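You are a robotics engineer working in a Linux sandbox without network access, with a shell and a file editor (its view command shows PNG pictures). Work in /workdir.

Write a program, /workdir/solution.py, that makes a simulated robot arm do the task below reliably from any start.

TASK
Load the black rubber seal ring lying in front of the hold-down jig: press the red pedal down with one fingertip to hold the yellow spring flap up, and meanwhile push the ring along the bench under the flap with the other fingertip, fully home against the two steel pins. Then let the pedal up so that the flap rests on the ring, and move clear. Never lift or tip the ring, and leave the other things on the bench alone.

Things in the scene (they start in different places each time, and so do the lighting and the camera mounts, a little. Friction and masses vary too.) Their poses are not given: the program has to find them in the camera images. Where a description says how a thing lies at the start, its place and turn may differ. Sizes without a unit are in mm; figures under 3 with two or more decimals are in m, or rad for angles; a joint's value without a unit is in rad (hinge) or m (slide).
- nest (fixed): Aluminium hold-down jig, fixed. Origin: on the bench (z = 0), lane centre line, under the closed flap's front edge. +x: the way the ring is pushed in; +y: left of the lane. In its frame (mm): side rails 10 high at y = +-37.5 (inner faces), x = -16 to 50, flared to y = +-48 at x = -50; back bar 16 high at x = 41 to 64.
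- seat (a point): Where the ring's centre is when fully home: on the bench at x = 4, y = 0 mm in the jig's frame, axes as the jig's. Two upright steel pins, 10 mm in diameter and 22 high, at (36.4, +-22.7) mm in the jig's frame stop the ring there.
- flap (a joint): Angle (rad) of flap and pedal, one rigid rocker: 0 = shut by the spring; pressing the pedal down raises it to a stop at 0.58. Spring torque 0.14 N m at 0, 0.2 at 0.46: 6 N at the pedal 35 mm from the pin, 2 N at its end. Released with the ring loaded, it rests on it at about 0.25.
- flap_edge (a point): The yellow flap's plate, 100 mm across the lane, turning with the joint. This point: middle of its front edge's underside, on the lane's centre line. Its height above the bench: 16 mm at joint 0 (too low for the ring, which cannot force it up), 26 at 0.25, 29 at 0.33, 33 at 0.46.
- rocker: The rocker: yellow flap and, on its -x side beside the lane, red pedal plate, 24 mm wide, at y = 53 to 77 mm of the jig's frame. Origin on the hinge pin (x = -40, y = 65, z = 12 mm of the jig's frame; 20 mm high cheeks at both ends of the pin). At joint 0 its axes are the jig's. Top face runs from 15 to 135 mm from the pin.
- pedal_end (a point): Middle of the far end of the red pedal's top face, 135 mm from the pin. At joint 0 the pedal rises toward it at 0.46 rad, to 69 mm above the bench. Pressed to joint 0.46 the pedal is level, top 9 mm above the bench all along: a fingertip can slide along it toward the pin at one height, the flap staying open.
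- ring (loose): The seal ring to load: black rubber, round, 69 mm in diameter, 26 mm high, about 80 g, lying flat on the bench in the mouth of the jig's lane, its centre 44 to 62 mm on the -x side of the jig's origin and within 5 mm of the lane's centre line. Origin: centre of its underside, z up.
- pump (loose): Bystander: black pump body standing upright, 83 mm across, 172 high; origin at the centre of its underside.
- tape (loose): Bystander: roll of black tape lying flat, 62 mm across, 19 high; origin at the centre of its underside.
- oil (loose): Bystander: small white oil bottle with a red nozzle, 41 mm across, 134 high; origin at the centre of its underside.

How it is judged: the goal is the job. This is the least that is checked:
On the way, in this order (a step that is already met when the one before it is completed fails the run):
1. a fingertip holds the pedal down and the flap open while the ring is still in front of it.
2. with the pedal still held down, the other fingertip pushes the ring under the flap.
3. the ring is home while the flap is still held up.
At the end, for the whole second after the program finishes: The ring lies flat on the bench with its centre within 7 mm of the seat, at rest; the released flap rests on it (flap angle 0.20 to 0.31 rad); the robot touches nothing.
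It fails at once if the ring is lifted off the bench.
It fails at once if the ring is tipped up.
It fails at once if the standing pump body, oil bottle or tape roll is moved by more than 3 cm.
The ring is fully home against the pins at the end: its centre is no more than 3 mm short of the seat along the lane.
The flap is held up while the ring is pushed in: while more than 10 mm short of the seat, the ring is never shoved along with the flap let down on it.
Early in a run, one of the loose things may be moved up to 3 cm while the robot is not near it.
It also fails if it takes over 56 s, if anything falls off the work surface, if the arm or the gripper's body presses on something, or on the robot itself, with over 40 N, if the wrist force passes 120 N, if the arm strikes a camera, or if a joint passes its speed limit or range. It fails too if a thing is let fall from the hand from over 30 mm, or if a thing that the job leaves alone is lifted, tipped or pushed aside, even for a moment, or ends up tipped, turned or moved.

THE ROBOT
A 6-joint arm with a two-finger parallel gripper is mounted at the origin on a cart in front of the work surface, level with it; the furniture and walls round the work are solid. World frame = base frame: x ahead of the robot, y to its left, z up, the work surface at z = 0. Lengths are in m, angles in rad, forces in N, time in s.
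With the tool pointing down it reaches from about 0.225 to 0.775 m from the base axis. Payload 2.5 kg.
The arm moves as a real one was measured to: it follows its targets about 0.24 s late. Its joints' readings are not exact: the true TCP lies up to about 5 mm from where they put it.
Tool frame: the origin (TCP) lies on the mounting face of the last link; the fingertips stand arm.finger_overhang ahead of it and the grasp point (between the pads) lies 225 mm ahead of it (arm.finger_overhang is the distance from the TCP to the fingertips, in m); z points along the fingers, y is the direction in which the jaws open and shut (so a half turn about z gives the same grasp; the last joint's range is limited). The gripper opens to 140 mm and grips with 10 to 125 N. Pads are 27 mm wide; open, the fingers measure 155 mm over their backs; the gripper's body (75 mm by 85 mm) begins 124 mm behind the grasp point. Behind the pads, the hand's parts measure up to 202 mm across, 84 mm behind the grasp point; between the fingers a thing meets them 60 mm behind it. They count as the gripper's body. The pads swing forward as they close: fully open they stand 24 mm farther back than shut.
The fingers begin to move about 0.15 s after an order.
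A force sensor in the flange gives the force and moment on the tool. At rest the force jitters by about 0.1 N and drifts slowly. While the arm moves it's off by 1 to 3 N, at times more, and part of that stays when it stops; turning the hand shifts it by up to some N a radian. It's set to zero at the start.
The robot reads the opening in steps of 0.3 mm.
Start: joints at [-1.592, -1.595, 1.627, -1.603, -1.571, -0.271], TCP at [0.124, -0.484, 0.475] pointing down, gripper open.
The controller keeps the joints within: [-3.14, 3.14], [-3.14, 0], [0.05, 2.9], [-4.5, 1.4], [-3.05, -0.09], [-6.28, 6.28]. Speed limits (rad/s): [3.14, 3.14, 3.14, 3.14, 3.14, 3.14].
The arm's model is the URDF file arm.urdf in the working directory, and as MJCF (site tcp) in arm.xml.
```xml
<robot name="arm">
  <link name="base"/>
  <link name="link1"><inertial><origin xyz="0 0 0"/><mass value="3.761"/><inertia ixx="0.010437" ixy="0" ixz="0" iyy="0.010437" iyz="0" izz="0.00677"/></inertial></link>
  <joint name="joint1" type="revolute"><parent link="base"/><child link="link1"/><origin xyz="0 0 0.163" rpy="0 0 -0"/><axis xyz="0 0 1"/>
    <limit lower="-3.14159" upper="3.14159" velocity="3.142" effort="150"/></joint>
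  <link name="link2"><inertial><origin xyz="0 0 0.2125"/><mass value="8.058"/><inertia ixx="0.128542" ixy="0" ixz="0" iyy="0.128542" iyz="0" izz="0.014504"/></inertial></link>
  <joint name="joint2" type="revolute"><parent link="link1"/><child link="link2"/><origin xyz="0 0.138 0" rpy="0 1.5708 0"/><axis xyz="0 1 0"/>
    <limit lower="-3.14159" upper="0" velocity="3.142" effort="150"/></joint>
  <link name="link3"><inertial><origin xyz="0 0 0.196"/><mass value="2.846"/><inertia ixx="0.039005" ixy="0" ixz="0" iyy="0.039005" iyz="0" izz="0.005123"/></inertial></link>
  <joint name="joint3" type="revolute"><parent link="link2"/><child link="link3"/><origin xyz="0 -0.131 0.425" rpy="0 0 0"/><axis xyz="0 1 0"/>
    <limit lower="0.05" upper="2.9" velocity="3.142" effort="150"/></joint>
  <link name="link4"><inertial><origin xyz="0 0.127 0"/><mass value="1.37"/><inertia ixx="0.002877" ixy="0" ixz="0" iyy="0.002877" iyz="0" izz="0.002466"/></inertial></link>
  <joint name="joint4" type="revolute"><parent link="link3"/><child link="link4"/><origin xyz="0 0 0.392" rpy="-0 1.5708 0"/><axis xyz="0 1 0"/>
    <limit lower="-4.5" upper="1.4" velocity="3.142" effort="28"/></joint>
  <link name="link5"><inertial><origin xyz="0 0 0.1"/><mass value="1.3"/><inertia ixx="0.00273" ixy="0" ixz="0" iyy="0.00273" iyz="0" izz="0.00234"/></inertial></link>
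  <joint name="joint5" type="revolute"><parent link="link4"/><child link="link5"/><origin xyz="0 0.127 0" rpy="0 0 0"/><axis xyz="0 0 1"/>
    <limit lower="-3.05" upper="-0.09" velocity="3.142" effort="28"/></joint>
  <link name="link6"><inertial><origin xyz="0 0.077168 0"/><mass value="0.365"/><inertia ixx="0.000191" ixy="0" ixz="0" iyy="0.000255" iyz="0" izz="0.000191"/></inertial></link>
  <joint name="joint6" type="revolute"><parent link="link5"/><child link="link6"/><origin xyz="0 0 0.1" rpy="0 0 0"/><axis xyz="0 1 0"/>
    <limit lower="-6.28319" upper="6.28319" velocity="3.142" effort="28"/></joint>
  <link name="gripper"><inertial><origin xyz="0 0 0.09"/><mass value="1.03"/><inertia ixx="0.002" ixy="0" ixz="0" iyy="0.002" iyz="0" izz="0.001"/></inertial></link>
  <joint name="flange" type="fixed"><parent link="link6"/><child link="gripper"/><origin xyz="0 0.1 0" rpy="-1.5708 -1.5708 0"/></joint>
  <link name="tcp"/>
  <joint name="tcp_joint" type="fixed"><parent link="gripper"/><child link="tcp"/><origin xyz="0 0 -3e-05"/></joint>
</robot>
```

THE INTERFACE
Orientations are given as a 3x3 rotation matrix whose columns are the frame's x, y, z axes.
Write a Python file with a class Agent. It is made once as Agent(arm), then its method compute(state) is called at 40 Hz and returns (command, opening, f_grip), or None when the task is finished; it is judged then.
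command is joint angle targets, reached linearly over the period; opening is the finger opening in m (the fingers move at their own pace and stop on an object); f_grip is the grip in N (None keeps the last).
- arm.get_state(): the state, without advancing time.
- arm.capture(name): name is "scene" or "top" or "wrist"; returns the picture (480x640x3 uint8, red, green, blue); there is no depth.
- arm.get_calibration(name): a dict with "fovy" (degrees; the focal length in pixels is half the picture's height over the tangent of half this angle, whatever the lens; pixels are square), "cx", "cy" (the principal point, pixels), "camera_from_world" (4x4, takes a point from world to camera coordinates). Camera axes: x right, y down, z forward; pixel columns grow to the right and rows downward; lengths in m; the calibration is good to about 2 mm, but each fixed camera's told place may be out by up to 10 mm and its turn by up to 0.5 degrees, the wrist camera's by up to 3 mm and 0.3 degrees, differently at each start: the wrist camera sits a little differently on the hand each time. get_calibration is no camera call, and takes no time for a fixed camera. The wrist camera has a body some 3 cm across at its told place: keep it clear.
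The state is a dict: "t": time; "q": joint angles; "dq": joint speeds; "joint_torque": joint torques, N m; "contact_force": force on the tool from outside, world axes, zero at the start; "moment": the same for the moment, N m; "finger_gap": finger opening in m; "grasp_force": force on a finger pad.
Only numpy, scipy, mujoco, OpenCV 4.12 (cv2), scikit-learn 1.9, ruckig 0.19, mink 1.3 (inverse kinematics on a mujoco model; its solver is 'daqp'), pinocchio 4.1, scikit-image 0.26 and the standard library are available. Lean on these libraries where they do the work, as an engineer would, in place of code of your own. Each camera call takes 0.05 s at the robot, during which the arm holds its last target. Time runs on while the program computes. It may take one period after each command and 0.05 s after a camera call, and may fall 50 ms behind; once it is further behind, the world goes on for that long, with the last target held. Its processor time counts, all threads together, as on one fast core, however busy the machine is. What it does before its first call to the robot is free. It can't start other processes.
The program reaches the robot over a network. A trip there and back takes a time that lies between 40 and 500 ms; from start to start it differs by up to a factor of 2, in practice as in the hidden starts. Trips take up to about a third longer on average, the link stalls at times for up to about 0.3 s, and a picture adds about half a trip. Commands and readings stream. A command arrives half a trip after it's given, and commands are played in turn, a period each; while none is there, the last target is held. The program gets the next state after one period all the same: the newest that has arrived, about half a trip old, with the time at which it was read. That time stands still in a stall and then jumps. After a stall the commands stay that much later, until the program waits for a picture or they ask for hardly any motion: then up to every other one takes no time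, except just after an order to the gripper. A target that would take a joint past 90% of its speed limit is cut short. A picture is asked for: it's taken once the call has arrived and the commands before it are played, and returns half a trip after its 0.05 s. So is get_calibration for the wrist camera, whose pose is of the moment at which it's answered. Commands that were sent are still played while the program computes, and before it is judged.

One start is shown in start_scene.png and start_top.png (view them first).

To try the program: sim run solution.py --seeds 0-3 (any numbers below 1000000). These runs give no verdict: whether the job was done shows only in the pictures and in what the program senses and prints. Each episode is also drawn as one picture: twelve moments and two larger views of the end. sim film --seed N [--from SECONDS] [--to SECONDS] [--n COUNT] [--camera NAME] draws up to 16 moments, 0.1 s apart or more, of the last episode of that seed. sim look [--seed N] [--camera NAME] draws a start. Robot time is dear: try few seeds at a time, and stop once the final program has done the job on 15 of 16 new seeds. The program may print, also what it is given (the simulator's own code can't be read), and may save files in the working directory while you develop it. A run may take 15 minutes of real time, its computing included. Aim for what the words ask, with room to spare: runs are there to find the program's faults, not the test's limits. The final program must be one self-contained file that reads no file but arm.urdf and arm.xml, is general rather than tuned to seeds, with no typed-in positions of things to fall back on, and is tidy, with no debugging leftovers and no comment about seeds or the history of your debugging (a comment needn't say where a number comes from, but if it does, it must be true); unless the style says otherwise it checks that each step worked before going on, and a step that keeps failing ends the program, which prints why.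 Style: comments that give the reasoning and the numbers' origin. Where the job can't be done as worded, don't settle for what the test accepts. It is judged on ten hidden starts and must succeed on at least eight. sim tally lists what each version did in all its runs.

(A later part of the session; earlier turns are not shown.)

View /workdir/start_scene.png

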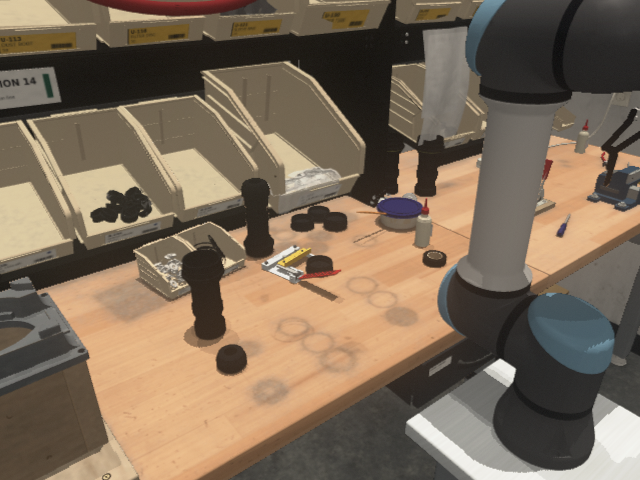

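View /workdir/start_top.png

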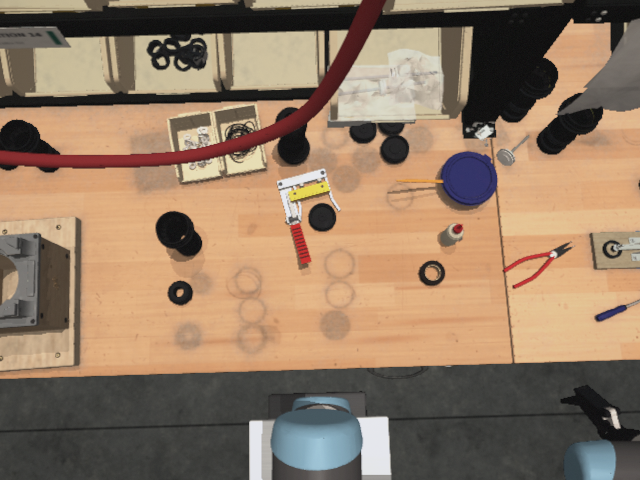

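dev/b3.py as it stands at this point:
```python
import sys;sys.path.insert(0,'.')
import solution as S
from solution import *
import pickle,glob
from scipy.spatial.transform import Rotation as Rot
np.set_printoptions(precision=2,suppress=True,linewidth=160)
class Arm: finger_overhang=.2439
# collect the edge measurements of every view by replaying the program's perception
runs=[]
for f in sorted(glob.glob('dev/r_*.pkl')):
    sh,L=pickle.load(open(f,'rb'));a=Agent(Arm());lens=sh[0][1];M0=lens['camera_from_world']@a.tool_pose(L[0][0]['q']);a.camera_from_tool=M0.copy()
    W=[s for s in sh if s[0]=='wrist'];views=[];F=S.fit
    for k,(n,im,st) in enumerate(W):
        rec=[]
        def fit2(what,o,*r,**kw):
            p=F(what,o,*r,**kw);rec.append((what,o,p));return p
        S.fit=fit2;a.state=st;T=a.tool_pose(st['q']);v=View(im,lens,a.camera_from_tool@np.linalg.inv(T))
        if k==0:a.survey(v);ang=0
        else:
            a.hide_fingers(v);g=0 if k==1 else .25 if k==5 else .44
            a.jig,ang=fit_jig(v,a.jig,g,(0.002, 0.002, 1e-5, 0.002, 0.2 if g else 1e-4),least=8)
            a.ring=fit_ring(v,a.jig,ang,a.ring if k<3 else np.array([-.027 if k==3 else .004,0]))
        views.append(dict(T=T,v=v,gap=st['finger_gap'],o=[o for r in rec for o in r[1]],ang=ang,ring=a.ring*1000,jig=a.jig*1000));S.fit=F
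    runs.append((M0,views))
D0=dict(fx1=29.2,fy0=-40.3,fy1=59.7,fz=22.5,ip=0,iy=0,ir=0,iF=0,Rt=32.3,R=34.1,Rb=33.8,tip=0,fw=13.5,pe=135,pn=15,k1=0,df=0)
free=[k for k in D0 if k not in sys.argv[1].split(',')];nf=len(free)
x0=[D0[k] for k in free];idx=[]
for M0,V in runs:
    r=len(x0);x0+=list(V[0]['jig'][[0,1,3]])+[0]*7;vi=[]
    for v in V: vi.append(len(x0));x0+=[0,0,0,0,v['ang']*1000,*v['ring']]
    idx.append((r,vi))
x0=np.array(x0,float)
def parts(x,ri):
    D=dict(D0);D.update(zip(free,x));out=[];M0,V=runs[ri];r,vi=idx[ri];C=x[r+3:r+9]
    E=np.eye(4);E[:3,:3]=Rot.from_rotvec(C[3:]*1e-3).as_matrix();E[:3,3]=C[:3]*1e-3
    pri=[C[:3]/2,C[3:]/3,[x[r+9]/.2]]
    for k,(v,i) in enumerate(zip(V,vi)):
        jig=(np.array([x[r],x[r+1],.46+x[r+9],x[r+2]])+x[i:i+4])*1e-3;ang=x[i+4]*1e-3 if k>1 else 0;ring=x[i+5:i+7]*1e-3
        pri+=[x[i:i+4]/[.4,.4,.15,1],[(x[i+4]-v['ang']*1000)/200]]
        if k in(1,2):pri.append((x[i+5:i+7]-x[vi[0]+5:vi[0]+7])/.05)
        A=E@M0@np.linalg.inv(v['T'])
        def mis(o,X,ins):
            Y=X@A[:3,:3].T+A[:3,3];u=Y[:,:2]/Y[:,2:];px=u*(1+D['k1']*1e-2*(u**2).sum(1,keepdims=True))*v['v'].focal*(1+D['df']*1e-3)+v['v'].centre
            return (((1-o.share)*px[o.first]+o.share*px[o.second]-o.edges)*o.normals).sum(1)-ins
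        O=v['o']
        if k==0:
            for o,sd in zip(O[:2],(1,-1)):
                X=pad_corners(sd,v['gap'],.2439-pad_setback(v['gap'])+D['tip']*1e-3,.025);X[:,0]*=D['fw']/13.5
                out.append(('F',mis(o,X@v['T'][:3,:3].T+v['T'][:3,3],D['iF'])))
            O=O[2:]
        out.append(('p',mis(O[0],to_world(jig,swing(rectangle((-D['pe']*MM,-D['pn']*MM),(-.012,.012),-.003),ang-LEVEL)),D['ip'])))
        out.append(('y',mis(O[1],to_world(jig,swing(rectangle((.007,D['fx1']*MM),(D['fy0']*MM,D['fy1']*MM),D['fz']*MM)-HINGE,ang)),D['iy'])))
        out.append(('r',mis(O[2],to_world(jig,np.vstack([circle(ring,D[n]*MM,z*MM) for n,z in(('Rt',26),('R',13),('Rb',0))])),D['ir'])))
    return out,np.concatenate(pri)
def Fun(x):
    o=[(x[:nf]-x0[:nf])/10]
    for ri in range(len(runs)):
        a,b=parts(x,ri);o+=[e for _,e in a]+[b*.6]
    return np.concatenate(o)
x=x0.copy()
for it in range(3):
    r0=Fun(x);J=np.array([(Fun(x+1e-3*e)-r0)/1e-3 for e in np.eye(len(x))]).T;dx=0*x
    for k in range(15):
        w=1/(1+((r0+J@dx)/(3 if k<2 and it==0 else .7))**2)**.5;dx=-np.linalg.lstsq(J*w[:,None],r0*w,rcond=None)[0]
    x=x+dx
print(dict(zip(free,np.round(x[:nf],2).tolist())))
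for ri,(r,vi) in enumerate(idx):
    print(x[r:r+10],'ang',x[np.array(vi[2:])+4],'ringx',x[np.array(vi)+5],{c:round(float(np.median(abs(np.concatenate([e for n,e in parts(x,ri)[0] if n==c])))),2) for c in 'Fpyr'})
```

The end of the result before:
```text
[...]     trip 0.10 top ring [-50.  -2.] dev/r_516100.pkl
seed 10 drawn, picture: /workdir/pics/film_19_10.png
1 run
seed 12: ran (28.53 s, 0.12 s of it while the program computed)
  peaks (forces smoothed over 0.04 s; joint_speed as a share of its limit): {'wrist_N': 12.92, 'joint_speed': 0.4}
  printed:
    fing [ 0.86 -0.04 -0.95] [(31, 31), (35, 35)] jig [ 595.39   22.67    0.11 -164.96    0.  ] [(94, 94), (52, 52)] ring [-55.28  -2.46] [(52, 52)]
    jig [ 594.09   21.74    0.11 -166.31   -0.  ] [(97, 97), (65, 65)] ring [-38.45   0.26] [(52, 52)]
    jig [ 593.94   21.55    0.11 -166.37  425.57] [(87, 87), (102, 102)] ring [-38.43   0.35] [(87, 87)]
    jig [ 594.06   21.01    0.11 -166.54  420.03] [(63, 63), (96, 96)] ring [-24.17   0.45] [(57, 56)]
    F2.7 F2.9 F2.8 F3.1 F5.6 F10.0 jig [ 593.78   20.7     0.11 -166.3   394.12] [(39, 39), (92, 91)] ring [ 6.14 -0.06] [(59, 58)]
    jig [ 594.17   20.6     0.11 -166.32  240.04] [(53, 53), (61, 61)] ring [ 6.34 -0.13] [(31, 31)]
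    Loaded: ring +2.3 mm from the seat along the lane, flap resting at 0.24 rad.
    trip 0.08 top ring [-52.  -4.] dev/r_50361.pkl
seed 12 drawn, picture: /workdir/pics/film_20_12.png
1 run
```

```bash
cd /workdir; sed -n '1,62p;135,300p' solution.py; awk 'length>110' solution.py; python3 -m pyflakes solution.py 2>&1 | head -3
```

```bash
cd /workdir; sed -n '300,600p' solution.py
```

```text
"""Load the seal ring into the hold-down jig.

The hand points down with its jaws part open.  The left fingertip presses the pedal level and
slides along it, while the right one, at the same height, pushes the ring down the lane.  The hand
is turned so that the left finger trails, and so is still clear of the hinge when the ring is home.

The top camera finds the jig roughly.  Everything exact comes from the wrist camera, which is
first registered on the fingertips: the jig is then measured relative to the fingers themselves,
and the errors of the joint readings and of the camera mount largely drop out.

Lengths are in m and angles in rad.  Dimensions are the task's unless a comment says otherwise.
"""
import cv2
import mink
import mujoco
import numpy as np
from scipy.ndimage import map_coordinates
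from scipy.optimize import least_squares

MM = 1e-3
PERIOD = 0.025
ARM_LAG = 0.24

# The jig, in its own frame.
HINGE = np.array([-40, 65, 12]) * MM
LEVEL = 0.46                        # rocker angle at which the pedal is level
PEDAL_RIGHT_EDGE = 53 * MM
SEAT_X = 4 * MM
RING_RADIUS = 34.5 * MM
# The shut flap's top face behind its front lip, the lip's height and the ring's profile as
# (radius, height) pairs were fitted to wrist pictures taken from several sides.
FLAP_X, FLAP_Y, FLAP_Z = (7 * MM, 29.1 * MM), (-40.2 * MM, 60 * MM), 20.4 * MM
LIP_Z = 26 * MM
RING_PROFILE = np.array([(32.2, 26), (33.8, 13), (33.6, 0)]) * MM
PUSH_RADIUS = 32.3 * MM     # measured by pushing: the pad meets the ring's narrower upper part

# The fingers.  The pad's thickness is half of (155 - 140) mm.  A 100 mm link that starts 0.05 rad
# inward gives the stated 24 mm of swing over the stroke and matches the wrist pictures.
PAD_WIDTH, PAD_THICKNESS = 27 * MM, 7.5 * MM
LINK, LINK_SHUT = 100 * MM, -0.05
FULL_OPENING, GRIP = 140 * MM, 100.0

# The plan.
TRAVEL_Z = 190 * MM         # fingertip height for the first look: above the 172 mm pump body
HOVER_Z = 85 * MM           # above the raised pedal's end at 69 mm
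PUSH_Z = 12 * MM            # midway between the pedal bottoming (8) and the flap sagging to FLAP_OPEN (16)
PEDAL_Y = 68 * MM           # the turned pad bears on its rear end, which this puts mid-pedal
PEDAL_X_MIN = -147 * MM     # keeps that rear end on the raised pedal, which stops at x = -162 mm
TRAIL = 56 * MM             # with the ring home, leaves the left pad about 30 mm short of the hinge pin
STANDOFF = 8 * MM           # room behind the ring when the pushing finger goes down or up
STROKE = 35 * MM            # a disc pushed at one point veers off over about its radius: then aim anew
FLAP_OPEN = 0.35            # the flap's edge then clears the ring by over 3 mm
FLAP_RESTING = (0.20, 0.31)
SEAT_FORCE = 5.0            # N of rise that tell of the pins: above the force sensor's 1 to 3 N of error
FORCE_LIMIT = 35.0          # N: far more than pedal and ring need, far below the wrist's 120 N
DEADLINE = 48.0             # s: leaves time to move clear within the 56 s

# Pixels by which blur puts an edge inside the true outline, fitted together with the shapes above.
EDGE_INSET, PAD_INSET = 0.5, 1.3
KNUCKLE_ROW = 290           # above this row of the wrist picture only the pads hide the bench


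    return straddle(ring + (advance - PUSH_RADIUS) * heading(aim), aim, z)


def aim_at_lane(ring):
    """The push direction that brings the ring onto the centre line before the rails narrow."""
    return np.clip(np.arctan2(-ring[1], max(-25 * MM - ring[0], STROKE)), -0.5, 0.5)


# ------------------------------------------------------------------------------------ vision

class View:
    """A picture with its camera, and maps of how red, yellow and dark each pixel is."""

    def __init__(self, picture, lens, camera_from_world):
        self.focal = picture.shape[0] / 2 / np.tan(np.radians(lens["fovy"]) / 2)
        self.centre = np.array([lens["cx"], lens["cy"]])
        self.rotation, self.offset = camera_from_world[:3, :3], camera_from_world[:3, 3]
        # Dividing by the bench's colour takes out the lighting: wood, lit or shaded, is then grey.
        bench = np.median(picture[120:280:4, 120:520:4].reshape(-1, 3), axis=0)
        r, g, b = cv2.split(picture.astype(np.float32) / np.maximum(bench, 1).astype(np.float32))
        self.red, self.yellow = r - g, g - b
        self.dark = 1 - (r + g + b) / 3
        # Shadows are about 0.4 dark; cutting off there keeps their borders from passing as edges.
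        self.black = np.maximum(self.dark, 0.4)
        self.hidden = np.zeros(picture.shape[:2], np.uint8)

    def hide(self, corners):
        """Take no edges from where this convex body, or its blurred border, covers the picture."""
        hull = cv2.convexHull(np.rint(self.project(corners)).astype(np.int32))
        cv2.fillConvexPoly(self.hidden, hull, 1)
        cv2.polylines(self.hidden, [hull], True, 1, thickness=7)

    def project(self, points):
        local = points @ self.rotation.T + self.offset
        return self.focal * local[..., :2] / local[..., 2:] + self.centre

    def back_project(self, pixel, z):
        ray = np.r_[(pixel - self.centre) / self.focal, 1] @ self.rotation
        origin = -self.offset @ self.rotation
        return origin + ray * (z - origin[2]) / ray[2]


def sample(channel, pixels):
    return map_coordinates(channel, [pixels[..., 1], pixels[..., 0]], order=1, mode="nearest")


class Outline:
    """The outline of a convex part in one view.

    corners(params) gives the part's corners in the world, channel is high on the part, and
    usable(i, j) tells whether the side between two corners is a clean edge.
    """

    def __init__(self, view, channel, corners, usable=lambda i, j: True, inset=EDGE_INSET):
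        self.view, self.channel, self.corners = view, channel, corners
        self.usable, self.inset = usable, inset

    def measure(self, params, reach):
        """Find the edge within `reach` px of points spaced along the predicted outline."""
        pixels = self.view.project(self.corners(params))
        hull = cv2.convexHull(pixels.astype(np.float32), returnPoints=False)[:, 0]
        spots = []
        for i, j in zip(hull, np.roll(hull, -1)):
            if self.usable(i, j):
                count = max(1, int(np.linalg.norm(pixels[j] - pixels[i]) / 3))
                spots += [(i, j, (k + 0.5) / count) for k in range(count)]
        spots = np.array(spots).reshape(-1, 3)
        first, second, share = spots[:, 0].astype(int), spots[:, 1].astype(int), spots[:, 2:]
        side = pixels[second] - pixels[first]
        points = pixels[first] + share * side
        normals = side[:, ::-1] * [1, -1] / np.linalg.norm(side, axis=1, keepdims=True)

        # The edge is the steepest drop on the way out, refined by a parabola through its peak.
        steps = np.arange(-reach - 1, reach + 1.1, 0.5)
        profile = sample(self.channel, points[:, None] + steps[:, None] * normals[:, None])
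        drop = profile[:, :-4] - profile[:, 4:]
        peak = drop[:, 1:-1].argmax(axis=1) + 1
        before, top, after = (drop[np.arange(len(peak)), peak + k] for k in (-1, 0, 1))
        shift = steps[peak + 2] + 0.25 * (before - after) / np.minimum(before - 2 * top + after, -1e-6)
        edges = points + (shift + self.inset)[:, None] * normals
        in_frame = ((points > 4) & (points < np.array(self.channel.shape[::-1]) - 4)).all(axis=1)
        in_sight = in_frame & (sample(self.view.hidden, points) == 0)
        keep = (in_sight & (top > 0.08) & (top >= before) & (top >= after)
                & (sample(self.view.hidden, edges) == 0))
        self.expected = in_sight.sum()
        self.first, self.second, self.share = first[keep], second[keep], share[keep]
        self.normals, self.edges = normals[keep], edges[keep]

    def misfit(self, params):
        pixels = self.view.project(self.corners(params))
        points = (1 - self.share) * pixels[self.first] + self.share * pixels[self.second]
        return ((points - self.edges) * self.normals).sum(axis=1)


def fit(what, outlines, guess, spread, reaches):
    """Fit params to the outlines, searching ever closer.  `spread` is how far each may be from
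    its guess.  Fails if too little is in sight, or if half of any outline's points in sight are
    not found where the model puts them."""
    params = guess = np.array(guess, float)

    def residuals(p):
        return np.concatenate([o.misfit(p) for o in outlines] + [(p - guess) / spread])

    for reach in reaches:
        for outline in outlines:
            outline.measure(params, reach)
        params = least_squares(residuals, params, x_scale=spread, loss="cauchy",
                               f_scale=reach / 6, max_nfev=15).x
    found = [(np.abs(o.misfit(params)) < 1.5).sum() for o in outlines]
    if sum(found) < 15 or any(count < o.expected // 2 for count, o in zip(found, outlines)):
        raise Failure(f"cannot make out {what} in the picture")
    return params


def fit_jig(view, jig, angle, spread):
    """Refine the jig's pose and the rocker's angle on the outlines of the pedal and the flap.
    `spread` is for (x, y, z, yaw, angle); a tiny one holds that value fixed."""
    pedal = Outline(view, view.red, lambda p: to_world(p[:4], pedal_corners(p[4])))
    # The flap's front edge has an upright lip whose look changes with the light: leave it out.
    flap = Outline(view, view.yellow, lambda p: to_world(p[:4], flap_corners(p[4])),
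                   lambda i, j: {i, j} != {0, 1})
    params = fit("the jig", [pedal, flap], np.r_[jig, angle], np.array(spread), (8, 5, 3))
    return params[:4], params[4]


def search_jig(view):
    """Find the shut jig anywhere in a view: a yellow patch with a red strip where the pedal goes."""
    def spread_over(corners):
        along, across = np.meshgrid(np.linspace(0.1, 0.9, 9), np.linspace(0.1, 0.9, 9))
        return (corners[0] + along.reshape(-1, 1) * (corners[1] - corners[0])
                + across.reshape(-1, 1) * (corners[3] - corners[0]))

    flap, pedal = spread_over(flap_corners(0)), spread_over(pedal_corners(0))
    mask = (cv2.blur(view.yellow, (3, 3)) > 0.25).astype(np.uint8)
    _, _, stats, centroids = cv2.connectedComponentsWithStats(mask)
    best, best_score = None, 0.15       # bare wood scores about 0
    for label in 1 + np.argsort(-stats[1:, cv2.CC_STAT_AREA])[:8]:
        middle = view.back_project(centroids[label], FLAP_Z)
        for yaw in np.radians(np.arange(-180, 180, 2)):
            jig = np.r_[middle - to_world([0, 0, 0, yaw], flap.mean(axis=0)), yaw]
            colours = [sample(channel, view.project(to_world(jig, points))).mean()
                       for channel, points in ((view.yellow, flap), (view.red, pedal))]
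            score = np.sqrt(np.prod(np.maximum(colours, 0)))
            if score > best_score:
                best, best_score = jig, score
    if best is None:
        raise Failure("no yellow flap with a red pedal is to be seen")
    return best


def search_ring(view, jig):
    """Find the black disc in front of the flap, allowing for its having been moved by 3 cm."""
    grid = np.mgrid[-100:-29:2, -40:41:2, 0:1].reshape(3, -1).T * MM

    def darkness(radius):
        rim = circle(np.zeros(2), radius, RING_PROFILE[1, 1], 24)
        return sample(view.black, view.project(to_world(jig, grid[:, None] + rim))).mean(axis=1)

    return grid[np.argmax(darkness(RING_RADIUS - 3 * MM) - darkness(RING_RADIUS + 4 * MM)), :2]


def fit_ring(view, jig, angle, guess):
    """The ring's centre in the jig's frame, from the part of it that the flap leaves in sight."""
    flap = [rectangle((0, FLAP_X[1]), FLAP_Y, z) - HINGE for z in (16 * MM, LIP_Z)]
    view.hide(to_world(jig, swing(np.vstack(flap), angle)))
    rim = Outline(view, view.black, lambda p: to_world(jig, ring_points(p)))
        return View(picture, self.lens, self.camera_from_tool @ np.linalg.inv(self.tool_pose(self.state["q"])))
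            view.hide(pad_corners(side, opening, self.overhang(opening), 65 * MM) @ tool[:3, :3].T + tool[:3, 3])
        yield from self.move(self.hand - np.r_[STANDOFF * heading(self.jig[3]), 0, 0, 0], 0.015, guarded=False)
        print(f"Loaded: ring {-short / MM:+.1f} mm from the seat along the lane, flap resting at {angle:.2f} rad.")
```

```text
    rim = Outline(view, view.black, lambda p: to_world(jig, ring_points(p)))
    return fit("the ring", [rim], guess, np.full(2, 20 * MM), (12, 6, 3))


# ------------------------------------------------------------------------------------- robot

class Agent:
    """The job is written as a generator that yields once per control period."""

    def __init__(self, arm):
        self.arm = arm
        self.configuration = mink.Configuration(mujoco.MjModel.from_xml_path("arm.xml"))
        self.task = mink.FrameTask("tcp", "site", position_cost=1.0, orientation_cost=1.0)
        self.state = self.q = None
        self.opening = FULL_OPENING
        self.hand = None                # (x, y, z, yaw, opening) of the fingertips' midpoint, world
        self.jig = self.ring = None
        self.push_z = PUSH_Z
        self.force_zero = np.zeros(3)
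        self.trip = None                # s for a round trip over the network
        self.lens = self.camera_from_tool = None
        self.script = self.run()

    def compute(self, state):
        self.state = state
        try:
            next(self.script)
        except StopIteration:
            return None
        return self.q, self.opening, GRIP

    # ---- kinematics and motion

    def tool_pose(self, q):
        self.configuration.update(q)
        return self.configuration.get_transform_frame_to_world("tcp", "site").as_matrix()

    def overhang(self, opening):
        return self.arm.finger_overhang - pad_setback(opening)

    def joints_for(self, hand):
        c, s = heading(hand[3])
        rotation = mink.SO3.from_matrix(np.array([[c, s, 0], [s, -c, 0], [0, 0, -1]]))
        tcp = hand[:3] + [0, 0, self.overhang(hand[4])]
        self.task.set_target(mink.SE3.from_rotation_and_translation(rotation, tcp))
        self.configuration.update(self.q)
        for _ in range(60):
            step = mink.solve_ik(self.configuration, [self.task], 1.0, "daqp", damping=1e-6)
            size = np.abs(step).max()
            self.configuration.integrate_inplace(step * 0.3 / max(size, 0.3), 1.0)
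            if size < 1e-5:
                break
        if np.linalg.norm(self.task.compute_error(self.configuration)) > 1e-3:
            raise Failure("the jig is out of the arm's reach")
        return self.configuration.q.copy()

    def placed(self, hand):
        """A hand pose of the jig's frame in the world."""
        return np.r_[to_world(self.jig, hand[:3]), hand[3] + self.jig[3], hand[4]]

    @staticmethod
    def ramp(duration):
        """Minimum-jerk progress from 0 to 1, one value per period."""
        u = np.linspace(0, 1, int(np.ceil(duration / PERIOD)) + 1)[1:]
        return u ** 3 * (10 - 15 * u + 6 * u ** 2)

    def swing_to(self, hand):
        """A long move in joint space, at under half the joints' speed limit."""
        start, goal = self.q, self.joints_for(hand)
        for share in self.ramp(max(1.0, np.abs(goal - start).max() / 0.7)):
            self.q = start + share * (goal - start)
            yield
        self.hand = hand

    def move(self, hand, speed, guarded=True):
        """A straight move of the fingertips at the given mean speed."""
        start = self.hand
        change = hand - start
        # A turn counts for the way that the fingers' knuckles, up to 0.1 m out, travel.
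        distance = max(np.linalg.norm(change[:3]), 0.1 * abs(change[3]), abs(change[4]))
        for share in self.ramp(max(0.3, distance / speed)):
            if guarded:
                self.check_limits()
            self.hand = start + share * change
            self.q, self.opening = self.joints_for(self.hand), self.hand[4]
            yield

    def check_limits(self):
        if np.linalg.norm(self.state["contact_force"] - self.force_zero) > FORCE_LIMIT:
            raise Failure("the hand has run into something")
        if self.state["t"] > DEADLINE:
            raise Failure("time has run out")

    def settle(self):
        """Wait until the readings, however late, show the arm and the fingers at their targets.
        Under load the arm stays a little short of them, so standing still near them will do."""
        # Any sooner, a reading could date from before a small move had even begun.
        for _ in range(int((1.5 * self.trip + ARM_LAG) / PERIOD)):
            yield
        for _ in range(int(1.5 / PERIOD)):
            if (np.abs(self.state["q"] - self.q).max() < 0.004
                    and np.abs(self.state["dq"]).max() < 0.004
                    and abs(self.state["finger_gap"] - self.opening) < 1.5 * MM):
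                return
            yield

    # ---- looking

    def wrist_view(self):
        picture = self.arm.capture("wrist")
        self.state = self.arm.get_state()
        return View(picture, self.lens, self.camera_from_tool @ np.linalg.inv(self.tool_pose(self.state["q"])))

    def look(self, measure):
        """Come to rest and measure something in a wrist picture; a bad picture is taken again."""
        yield from self.settle()
        try:
            return measure(self.wrist_view())
        except Failure:
            yield
            return measure(self.wrist_view())

    def register_camera(self, view):
        """Correct the wrist camera's place on the hand so that the fingertips appear where they are."""
        tool, opening = self.tool_pose(self.state["q"]), self.state["finger_gap"]
        tip = self.overhang(opening)

        def pad(side):
            corners = pad_corners(side, opening, tip, 25 * MM)
            # These edges stand free against the bench: the tip's front and inner ones, and two up the pad.
            return Outline(view, view.dark, lambda p: (corners + p) @ tool[:3, :3].T + tool[:3, 3],
                           lambda i, j: {i, j} in ({0, 1}, {0, 3}, {1, 5}, {3, 7}), PAD_INSET)

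        shift = fit("the fingertips", [pad(1), pad(-1)], np.zeros(3), np.full(3, 3 * MM), (8, 5, 3))
        correction = self.camera_from_tool[:3, :3] @ shift
        self.camera_from_tool[:3, 3] += correction
        view.offset += correction

    def hide_fingers(self, view):
        tool, opening = self.tool_pose(self.state["q"]), self.state["finger_gap"]
        view.hidden[KNUCKLE_ROW:] = 1
        for side in (1, -1):
            view.hide(pad_corners(side, opening, self.overhang(opening), 65 * MM) @ tool[:3, :3].T + tool[:3, 3])

    def survey(self, view):
        """From high up, with the whole jig in sight: its full pose, height included, and the ring."""
        self.register_camera(view)
        self.hide_fingers(view)
        self.jig, _ = fit_jig(view, search_jig(view), 0, (0.01, 0.01, 0.005, 0.05, 1e-4))
        self.ring = fit_ring(view, self.jig, 0, search_ring(view, self.jig))

    def track(self, angle, ring=None):
        """Update the jig and the ring from close by, given the rocker's expected angle and, once
        the ring has been pushed, its expected place.  Returns the angle seen."""
        def measure(view):
            self.hide_fingers(view)
            # The height is held, or it would trade off against the rocker's angle.
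            jig, seen = fit_jig(view, self.jig, angle, (0.002, 0.002, 1e-5, 0.002, 0.2 if angle else 1e-4))
            self.ring = fit_ring(view, jig, seen, search_ring(view, jig) if ring is None else ring)
            self.jig = jig
            return seen

        return (yield from self.look(measure))

    # ---- the job

    def find_jig(self):
        self.q, began = np.array(self.state["q"]), self.state["t"]
        self.lens = self.arm.get_calibration("wrist")
        self.camera_from_tool = self.lens["camera_from_world"] @ self.tool_pose(self.q)
        top, picture = self.arm.get_calibration("top"), self.arm.capture("top")
        # The two calls took two and a half trips, and the newest state is half a trip old.
        self.trip = min((self.arm.get_state()["t"] - began) / 2, 0.6)
        self.jig = search_jig(View(picture, top, top["camera_from_world"]))
        # The camera is 74 mm ahead of the hand's axis: from here the jig lies in the picture above
        # the fingers.  Something black behind a fingertip would spoil the view: then step aside.
        for y in np.array([45, -5, 95]) * MM:
            yield from self.swing_to(self.placed(np.array([-160 * MM, y, TRAVEL_Z, 0, FULL_OPENING])))
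            try:
                return (yield from self.look(self.survey))
            except Failure as failure:
                last_failure = failure
        raise last_failure

    def push_to(self, ring, aim, advance, speed):
        yield from self.move(self.placed(behind(ring, aim, advance, self.push_z)), speed)

    def press_pedal(self):
        """Look again from just above, in case the ring has been moved meanwhile, then go down."""
        def start(z):
            return self.placed(behind(self.ring, aim_at_lane(self.ring), -STANDOFF, z))

        yield from self.move(start(HOVER_Z), 0.08)
        yield from self.track(0)
        self.force_zero = np.array(self.state["contact_force"])     # turning the hand has shifted it
        if self.ring[1] + RING_RADIUS > PEDAL_RIGHT_EDGE:
            raise Failure("the ring lies in the pedal's way")
        yield from self.move(start(HOVER_Z), 0.03)
        yield from self.move(start(self.push_z), 0.035)
        yield from self.check_flap_open(self.ring)

    def check_flap_open(self, ring):
        """See that the flap is up and where the ring has got to; press lower if the flap sags."""
        for attempt in range(3):
            if attempt:
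                self.push_z -= 1.5 * MM
                yield from self.move(self.hand - [0, 0, 1.5 * MM, 0, 0], 0.005)
            angle = yield from self.track(LEVEL - 0.03, ring)
            if angle > FLAP_OPEN:
                return
        raise Failure(f"the pedal holds the flap at only {angle:.2f} rad")

    def push_along_lane(self):
        """Push in strokes, aiming each anew, until one more stroke takes the ring home."""
        for _ in range(5):
            left_to_go = SEAT_X - self.ring[0]
            if left_to_go < STROKE:
                return
            aim, advance = aim_at_lane(self.ring), min(STROKE, left_to_go - 28 * MM)
            yield from self.push_to(self.ring, aim, -3 * MM, 0.02)
            yield from self.push_to(self.ring, aim, advance, 0.025)
            yield from self.check_flap_open(self.ring + advance * heading(aim))
        raise Failure("the ring does not follow the finger along the lane")

    def push_force(self):
        """The force against the push, at rest, averaged over the sensor's jitter."""
        yield from self.settle()
        readings = []
        for _ in range(4):
            readings.append(-self.state["contact_force"][:2] @ heading(self.jig[3]))
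            yield
        return np.mean(readings)

    def push_home(self):
        """Push to just short of the seat, then on in small steps until the pins push back.  Steps,
        unlike a steady creep, cannot overshoot however late the readings come."""
        seat = np.array([SEAT_X, 0])
        aim = np.arctan2(*(seat - self.ring)[::-1])
        yield from self.push_to(self.ring, aim, -3 * MM, 0.02)
        yield from self.push_to(seat, aim, -2 * MM, 0.02)
        sliding = yield from self.push_force()
        for advance in np.arange(7) * MM:
            yield from self.push_to(seat, aim, advance, 0.004)
            if (yield from self.push_force()) > sliding + SEAT_FORCE:
                break
        yield from self.push_to(seat, aim, -STANDOFF, 0.015)
        yield from self.check_flap_open(seat)

    def seat_ring(self):
        for _ in range(3):
            yield from self.push_home()
            if self.ring[0] > SEAT_X - 1 * MM:
                return
        raise Failure(f"the ring stays {(SEAT_X - self.ring[0]) / MM:.1f} mm short of the seat")

    def move_clear(self):
        """Rise slowly while the pedal follows the finger, so that the flap is set down gently."""
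        for z, speed in ((30 * MM, 0.015), (HOVER_Z + 15 * MM, 0.07)):
            rise = self.jig[2] + z - self.hand[2]
            if rise > 0:
                yield from self.move(self.hand + [0, 0, rise, 0, 0], speed, guarded=False)

    def back_off(self):
        """Leave the ring before rising, or the finger's friction would lift it."""
        yield from self.move(self.hand - np.r_[STANDOFF * heading(self.jig[3]), 0, 0, 0], 0.015, guarded=False)

    def check_result(self):
        angle = yield from self.track(np.mean(FLAP_RESTING), self.ring)
        short = SEAT_X - self.ring[0]
        if short > 3 * MM or not FLAP_RESTING[0] < angle < FLAP_RESTING[1]:
            raise Failure(f"after release the ring is {short / MM:.1f} mm short, the flap at {angle:.2f} rad")
        print(f"Loaded: ring {-short / MM:+.1f} mm from the seat along the lane, flap resting at {angle:.2f} rad.")

    def run(self):
        try:
            yield from self.find_jig()
            yield from self.press_pedal()
            yield from self.push_along_lane()
            yield from self.seat_ring()
            yield from self.move_clear()
            yield from self.check_result()
        except Failure as failure:
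            print(f"Stopped: {failure}.")
            if self.hand is not None and self.hand[2] < self.jig[2] + HOVER_Z / 2:
                yield from self.back_off()
                yield from self.move_clear()
            yield from self.settle()
```

```bash
cd /workdir; python3 - <<'E'
s=open('solution.py').read()
def rep(a,b):
    global s
    assert s.count(a)==1,a
    s=s.replace(a,b)
rep('''        # Shadows are about 0.4 dark; cutting off there keeps their borders from passing as edges.
        self.black = np.maximum(self.dark, 0.4)
''','')
rep("return sample(view.black, view","return sample(view.dark, view")
rep('''    rim = Outline(view, view.black, lambda''','''    # Shadows are about half as dark as the ring, in glare too: cutting off there hides their borders.
    inside = view.project(to_world(jig, circle(guess, 0.8 * RING_RADIUS, RING_PROFILE[1, 1])))
    black = np.maximum(view.dark, np.percentile(sample(view.dark, inside), 75) / 2)
    rim = Outline(view, black, lambda''')
rep("        aim = np.arctan2(*(seat - self.ring)[::-1])\n","        aim = np.arctan2(-self.ring[1], LAST_STROKE)\n")
rep("left_to_go - 28 * MM)","left_to_go - LAST_STROKE)")
rep("FLAP_OPEN = 0.35 ","LAST_STROKE = 28 * MM       # left for the push home, so that it is aimed from where the rails narrow\nFLAP_OPEN = 0.35 ")
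rep("# midway between the pedal bottoming (8) and the flap sagging to FLAP_OPEN (16)","# between the pedal bottoming (about 7) and the flap sagging to FLAP_OPEN (16)")
rep('''        return View(picture, self.lens, self.camera_from_tool @ np.linalg.inv(self.tool_pose(self.state["q"])))''','''        tool_from_world = np.linalg.inv(self.tool_pose(self.state["q"]))
        return View(picture, self.lens, self.camera_from_tool @ tool_from_world)''')
rep('''            view.hide(pad_corners(side, opening, self.overhang(opening), 65 * MM) @ tool[:3, :3].T + tool[:3, 3])''','''            corners = pad_corners(side, opening, self.overhang(opening), 65 * MM)
            view.hide(corners @ tool[:3, :3].T + tool[:3, 3])''')
rep('''        yield from self.move(self.hand - np.r_[STANDOFF * heading(self.jig[3]), 0, 0, 0], 0.015, guarded=False)''','''        step = np.r_[STANDOFF * heading(self.jig[3]), 0, 0, 0]
        yield from self.move(self.hand - step, 0.015, guarded=False)''')
rep('''        print(f"Loaded: ring {-short / MM:+.1f} mm from the seat along the lane, flap resting at {angle:.2f} rad.")''','''        print(f"Loaded: ring at {-short / MM:+.1f} mm along and {self.ring[1] / MM:+.1f} mm across "
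              f"from the seat, flap resting at {angle:.2f} rad.")''')
open('solution.py','w').write(s)
E
cat > dev/replay.py <<'E'
import sys;sys.path.insert(0,'.')
from solution import *
import pickle,glob
np.set_printoptions(precision=1,suppress=True,linewidth=170)
class Arm: finger_overhang=.2439
for f in sorted(glob.glob('dev/r_*.pkl')+glob.glob('dev/old/r_*.pkl')):
    sh,L=pickle.load(open(f,'rb'));W=[s for s in sh if s[0]=='wrist']
    if len(W)!=6:continue
    out=[]
    for mod in (lambda i:i,lambda i:i*.65+[85,75,65],lambda i:i*.5,lambda i:i*1.25):
        a=Agent(Arm());lens=sh[0][1];a.camera_from_tool=lens['camera_from_world']@a.tool_pose(L[0][0]['q'])
        try:
            c=sh[1][1];search_jig(View(np.clip(mod(sh[2][1]),0,255).astype(np.uint8),c,c['camera_from_world']))
            for k,(n,im,st) in enumerate(W):
                a.state=st;v=View(np.clip(mod(im),0,255).astype(np.uint8),lens,a.camera_from_tool@np.linalg.inv(a.tool_pose(st['q'])))
                if k==0:a.survey(v);continue
                a.hide_fingers(v);g=0 if k==1 else .25 if k==5 else .43
                a.jig,ang=fit_jig(v,a.jig,g,(0.002, 0.002, 1e-5, 0.002, 0.2 if g else 1e-4))
                a.ring=fit_ring(v,a.jig,ang,search_ring(v,a.jig) if k==1 else a.ring if k==2 else np.array([-.025 if k==3 else .004,0]))
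                if k==4:r=np.r_[a.jig[2],a.ring,ang]*1000
            out.append(r)
        except Failure as e:out.append(f'{k} {e}')
    print(*out)
E
python3 dev/replay.py
```

```text
[  0.8   5.2  -0.6 455.4] [  0.8   5.   -0.5 456.8] [  0.8   5.1  -0.6 455.8] [  1.    5.3  -0.5 451.7]
[  0.5   5.9   0.7 427.8] [  0.5   6.    0.7 426.2] [  0.5   5.9   0.7 428. ] [  0.5   5.9   0.7 427.9]
[  0.9   5.4   1.5 405.9] [  0.9   5.4   1.5 405.6] [  0.9   5.4   1.5 406.1] [  0.9   5.4   1.5 405.8]
[ -0.7   4.5  -0.2 456.5] [ -0.8   4.5  -0.2 457.4] [ -0.7   4.5  -0.2 456.1] [ -0.7   4.5  -0.2 455. ]
[ -0.2   4.9  -1.5 408.1] [ -0.2   4.9  -1.5 408.8] [ -0.2   4.9  -1.5 408.6] [ -0.1   4.9  -1.5 408. ]
[  1.3   5.2   0.  378.6] [  1.3   5.1   0.1 378.8] [  1.3   5.2   0.  378.6] [  1.3   5.2   0.  378.8]
[ -0.1   5.7   0.6 409.8] [ -0.1   5.7   0.5 410.6] [ -0.    5.7   0.6 409.8] [ -0.    5.7   0.5 410.7]
[ -0.5   6.    0.1 413.9] [ -0.6   6.1   0.1 413.7] [ -0.5   6.    0.1 413.6] [ -0.5   6.    0.1 413.9]
[ -0.4   5.5  -0.7 421.5] [ -0.4   5.6  -0.7 421.6] [ -0.4   5.5  -0.7 421.4] [ -0.4   5.5  -0.7 421.5]
[  0.1   6.1  -0.1 394.1] [  0.2   6.2  -0.  392.4] [  0.1   6.1  -0.1 394.8] [  0.1   6.2  -0.1 393.8]
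```

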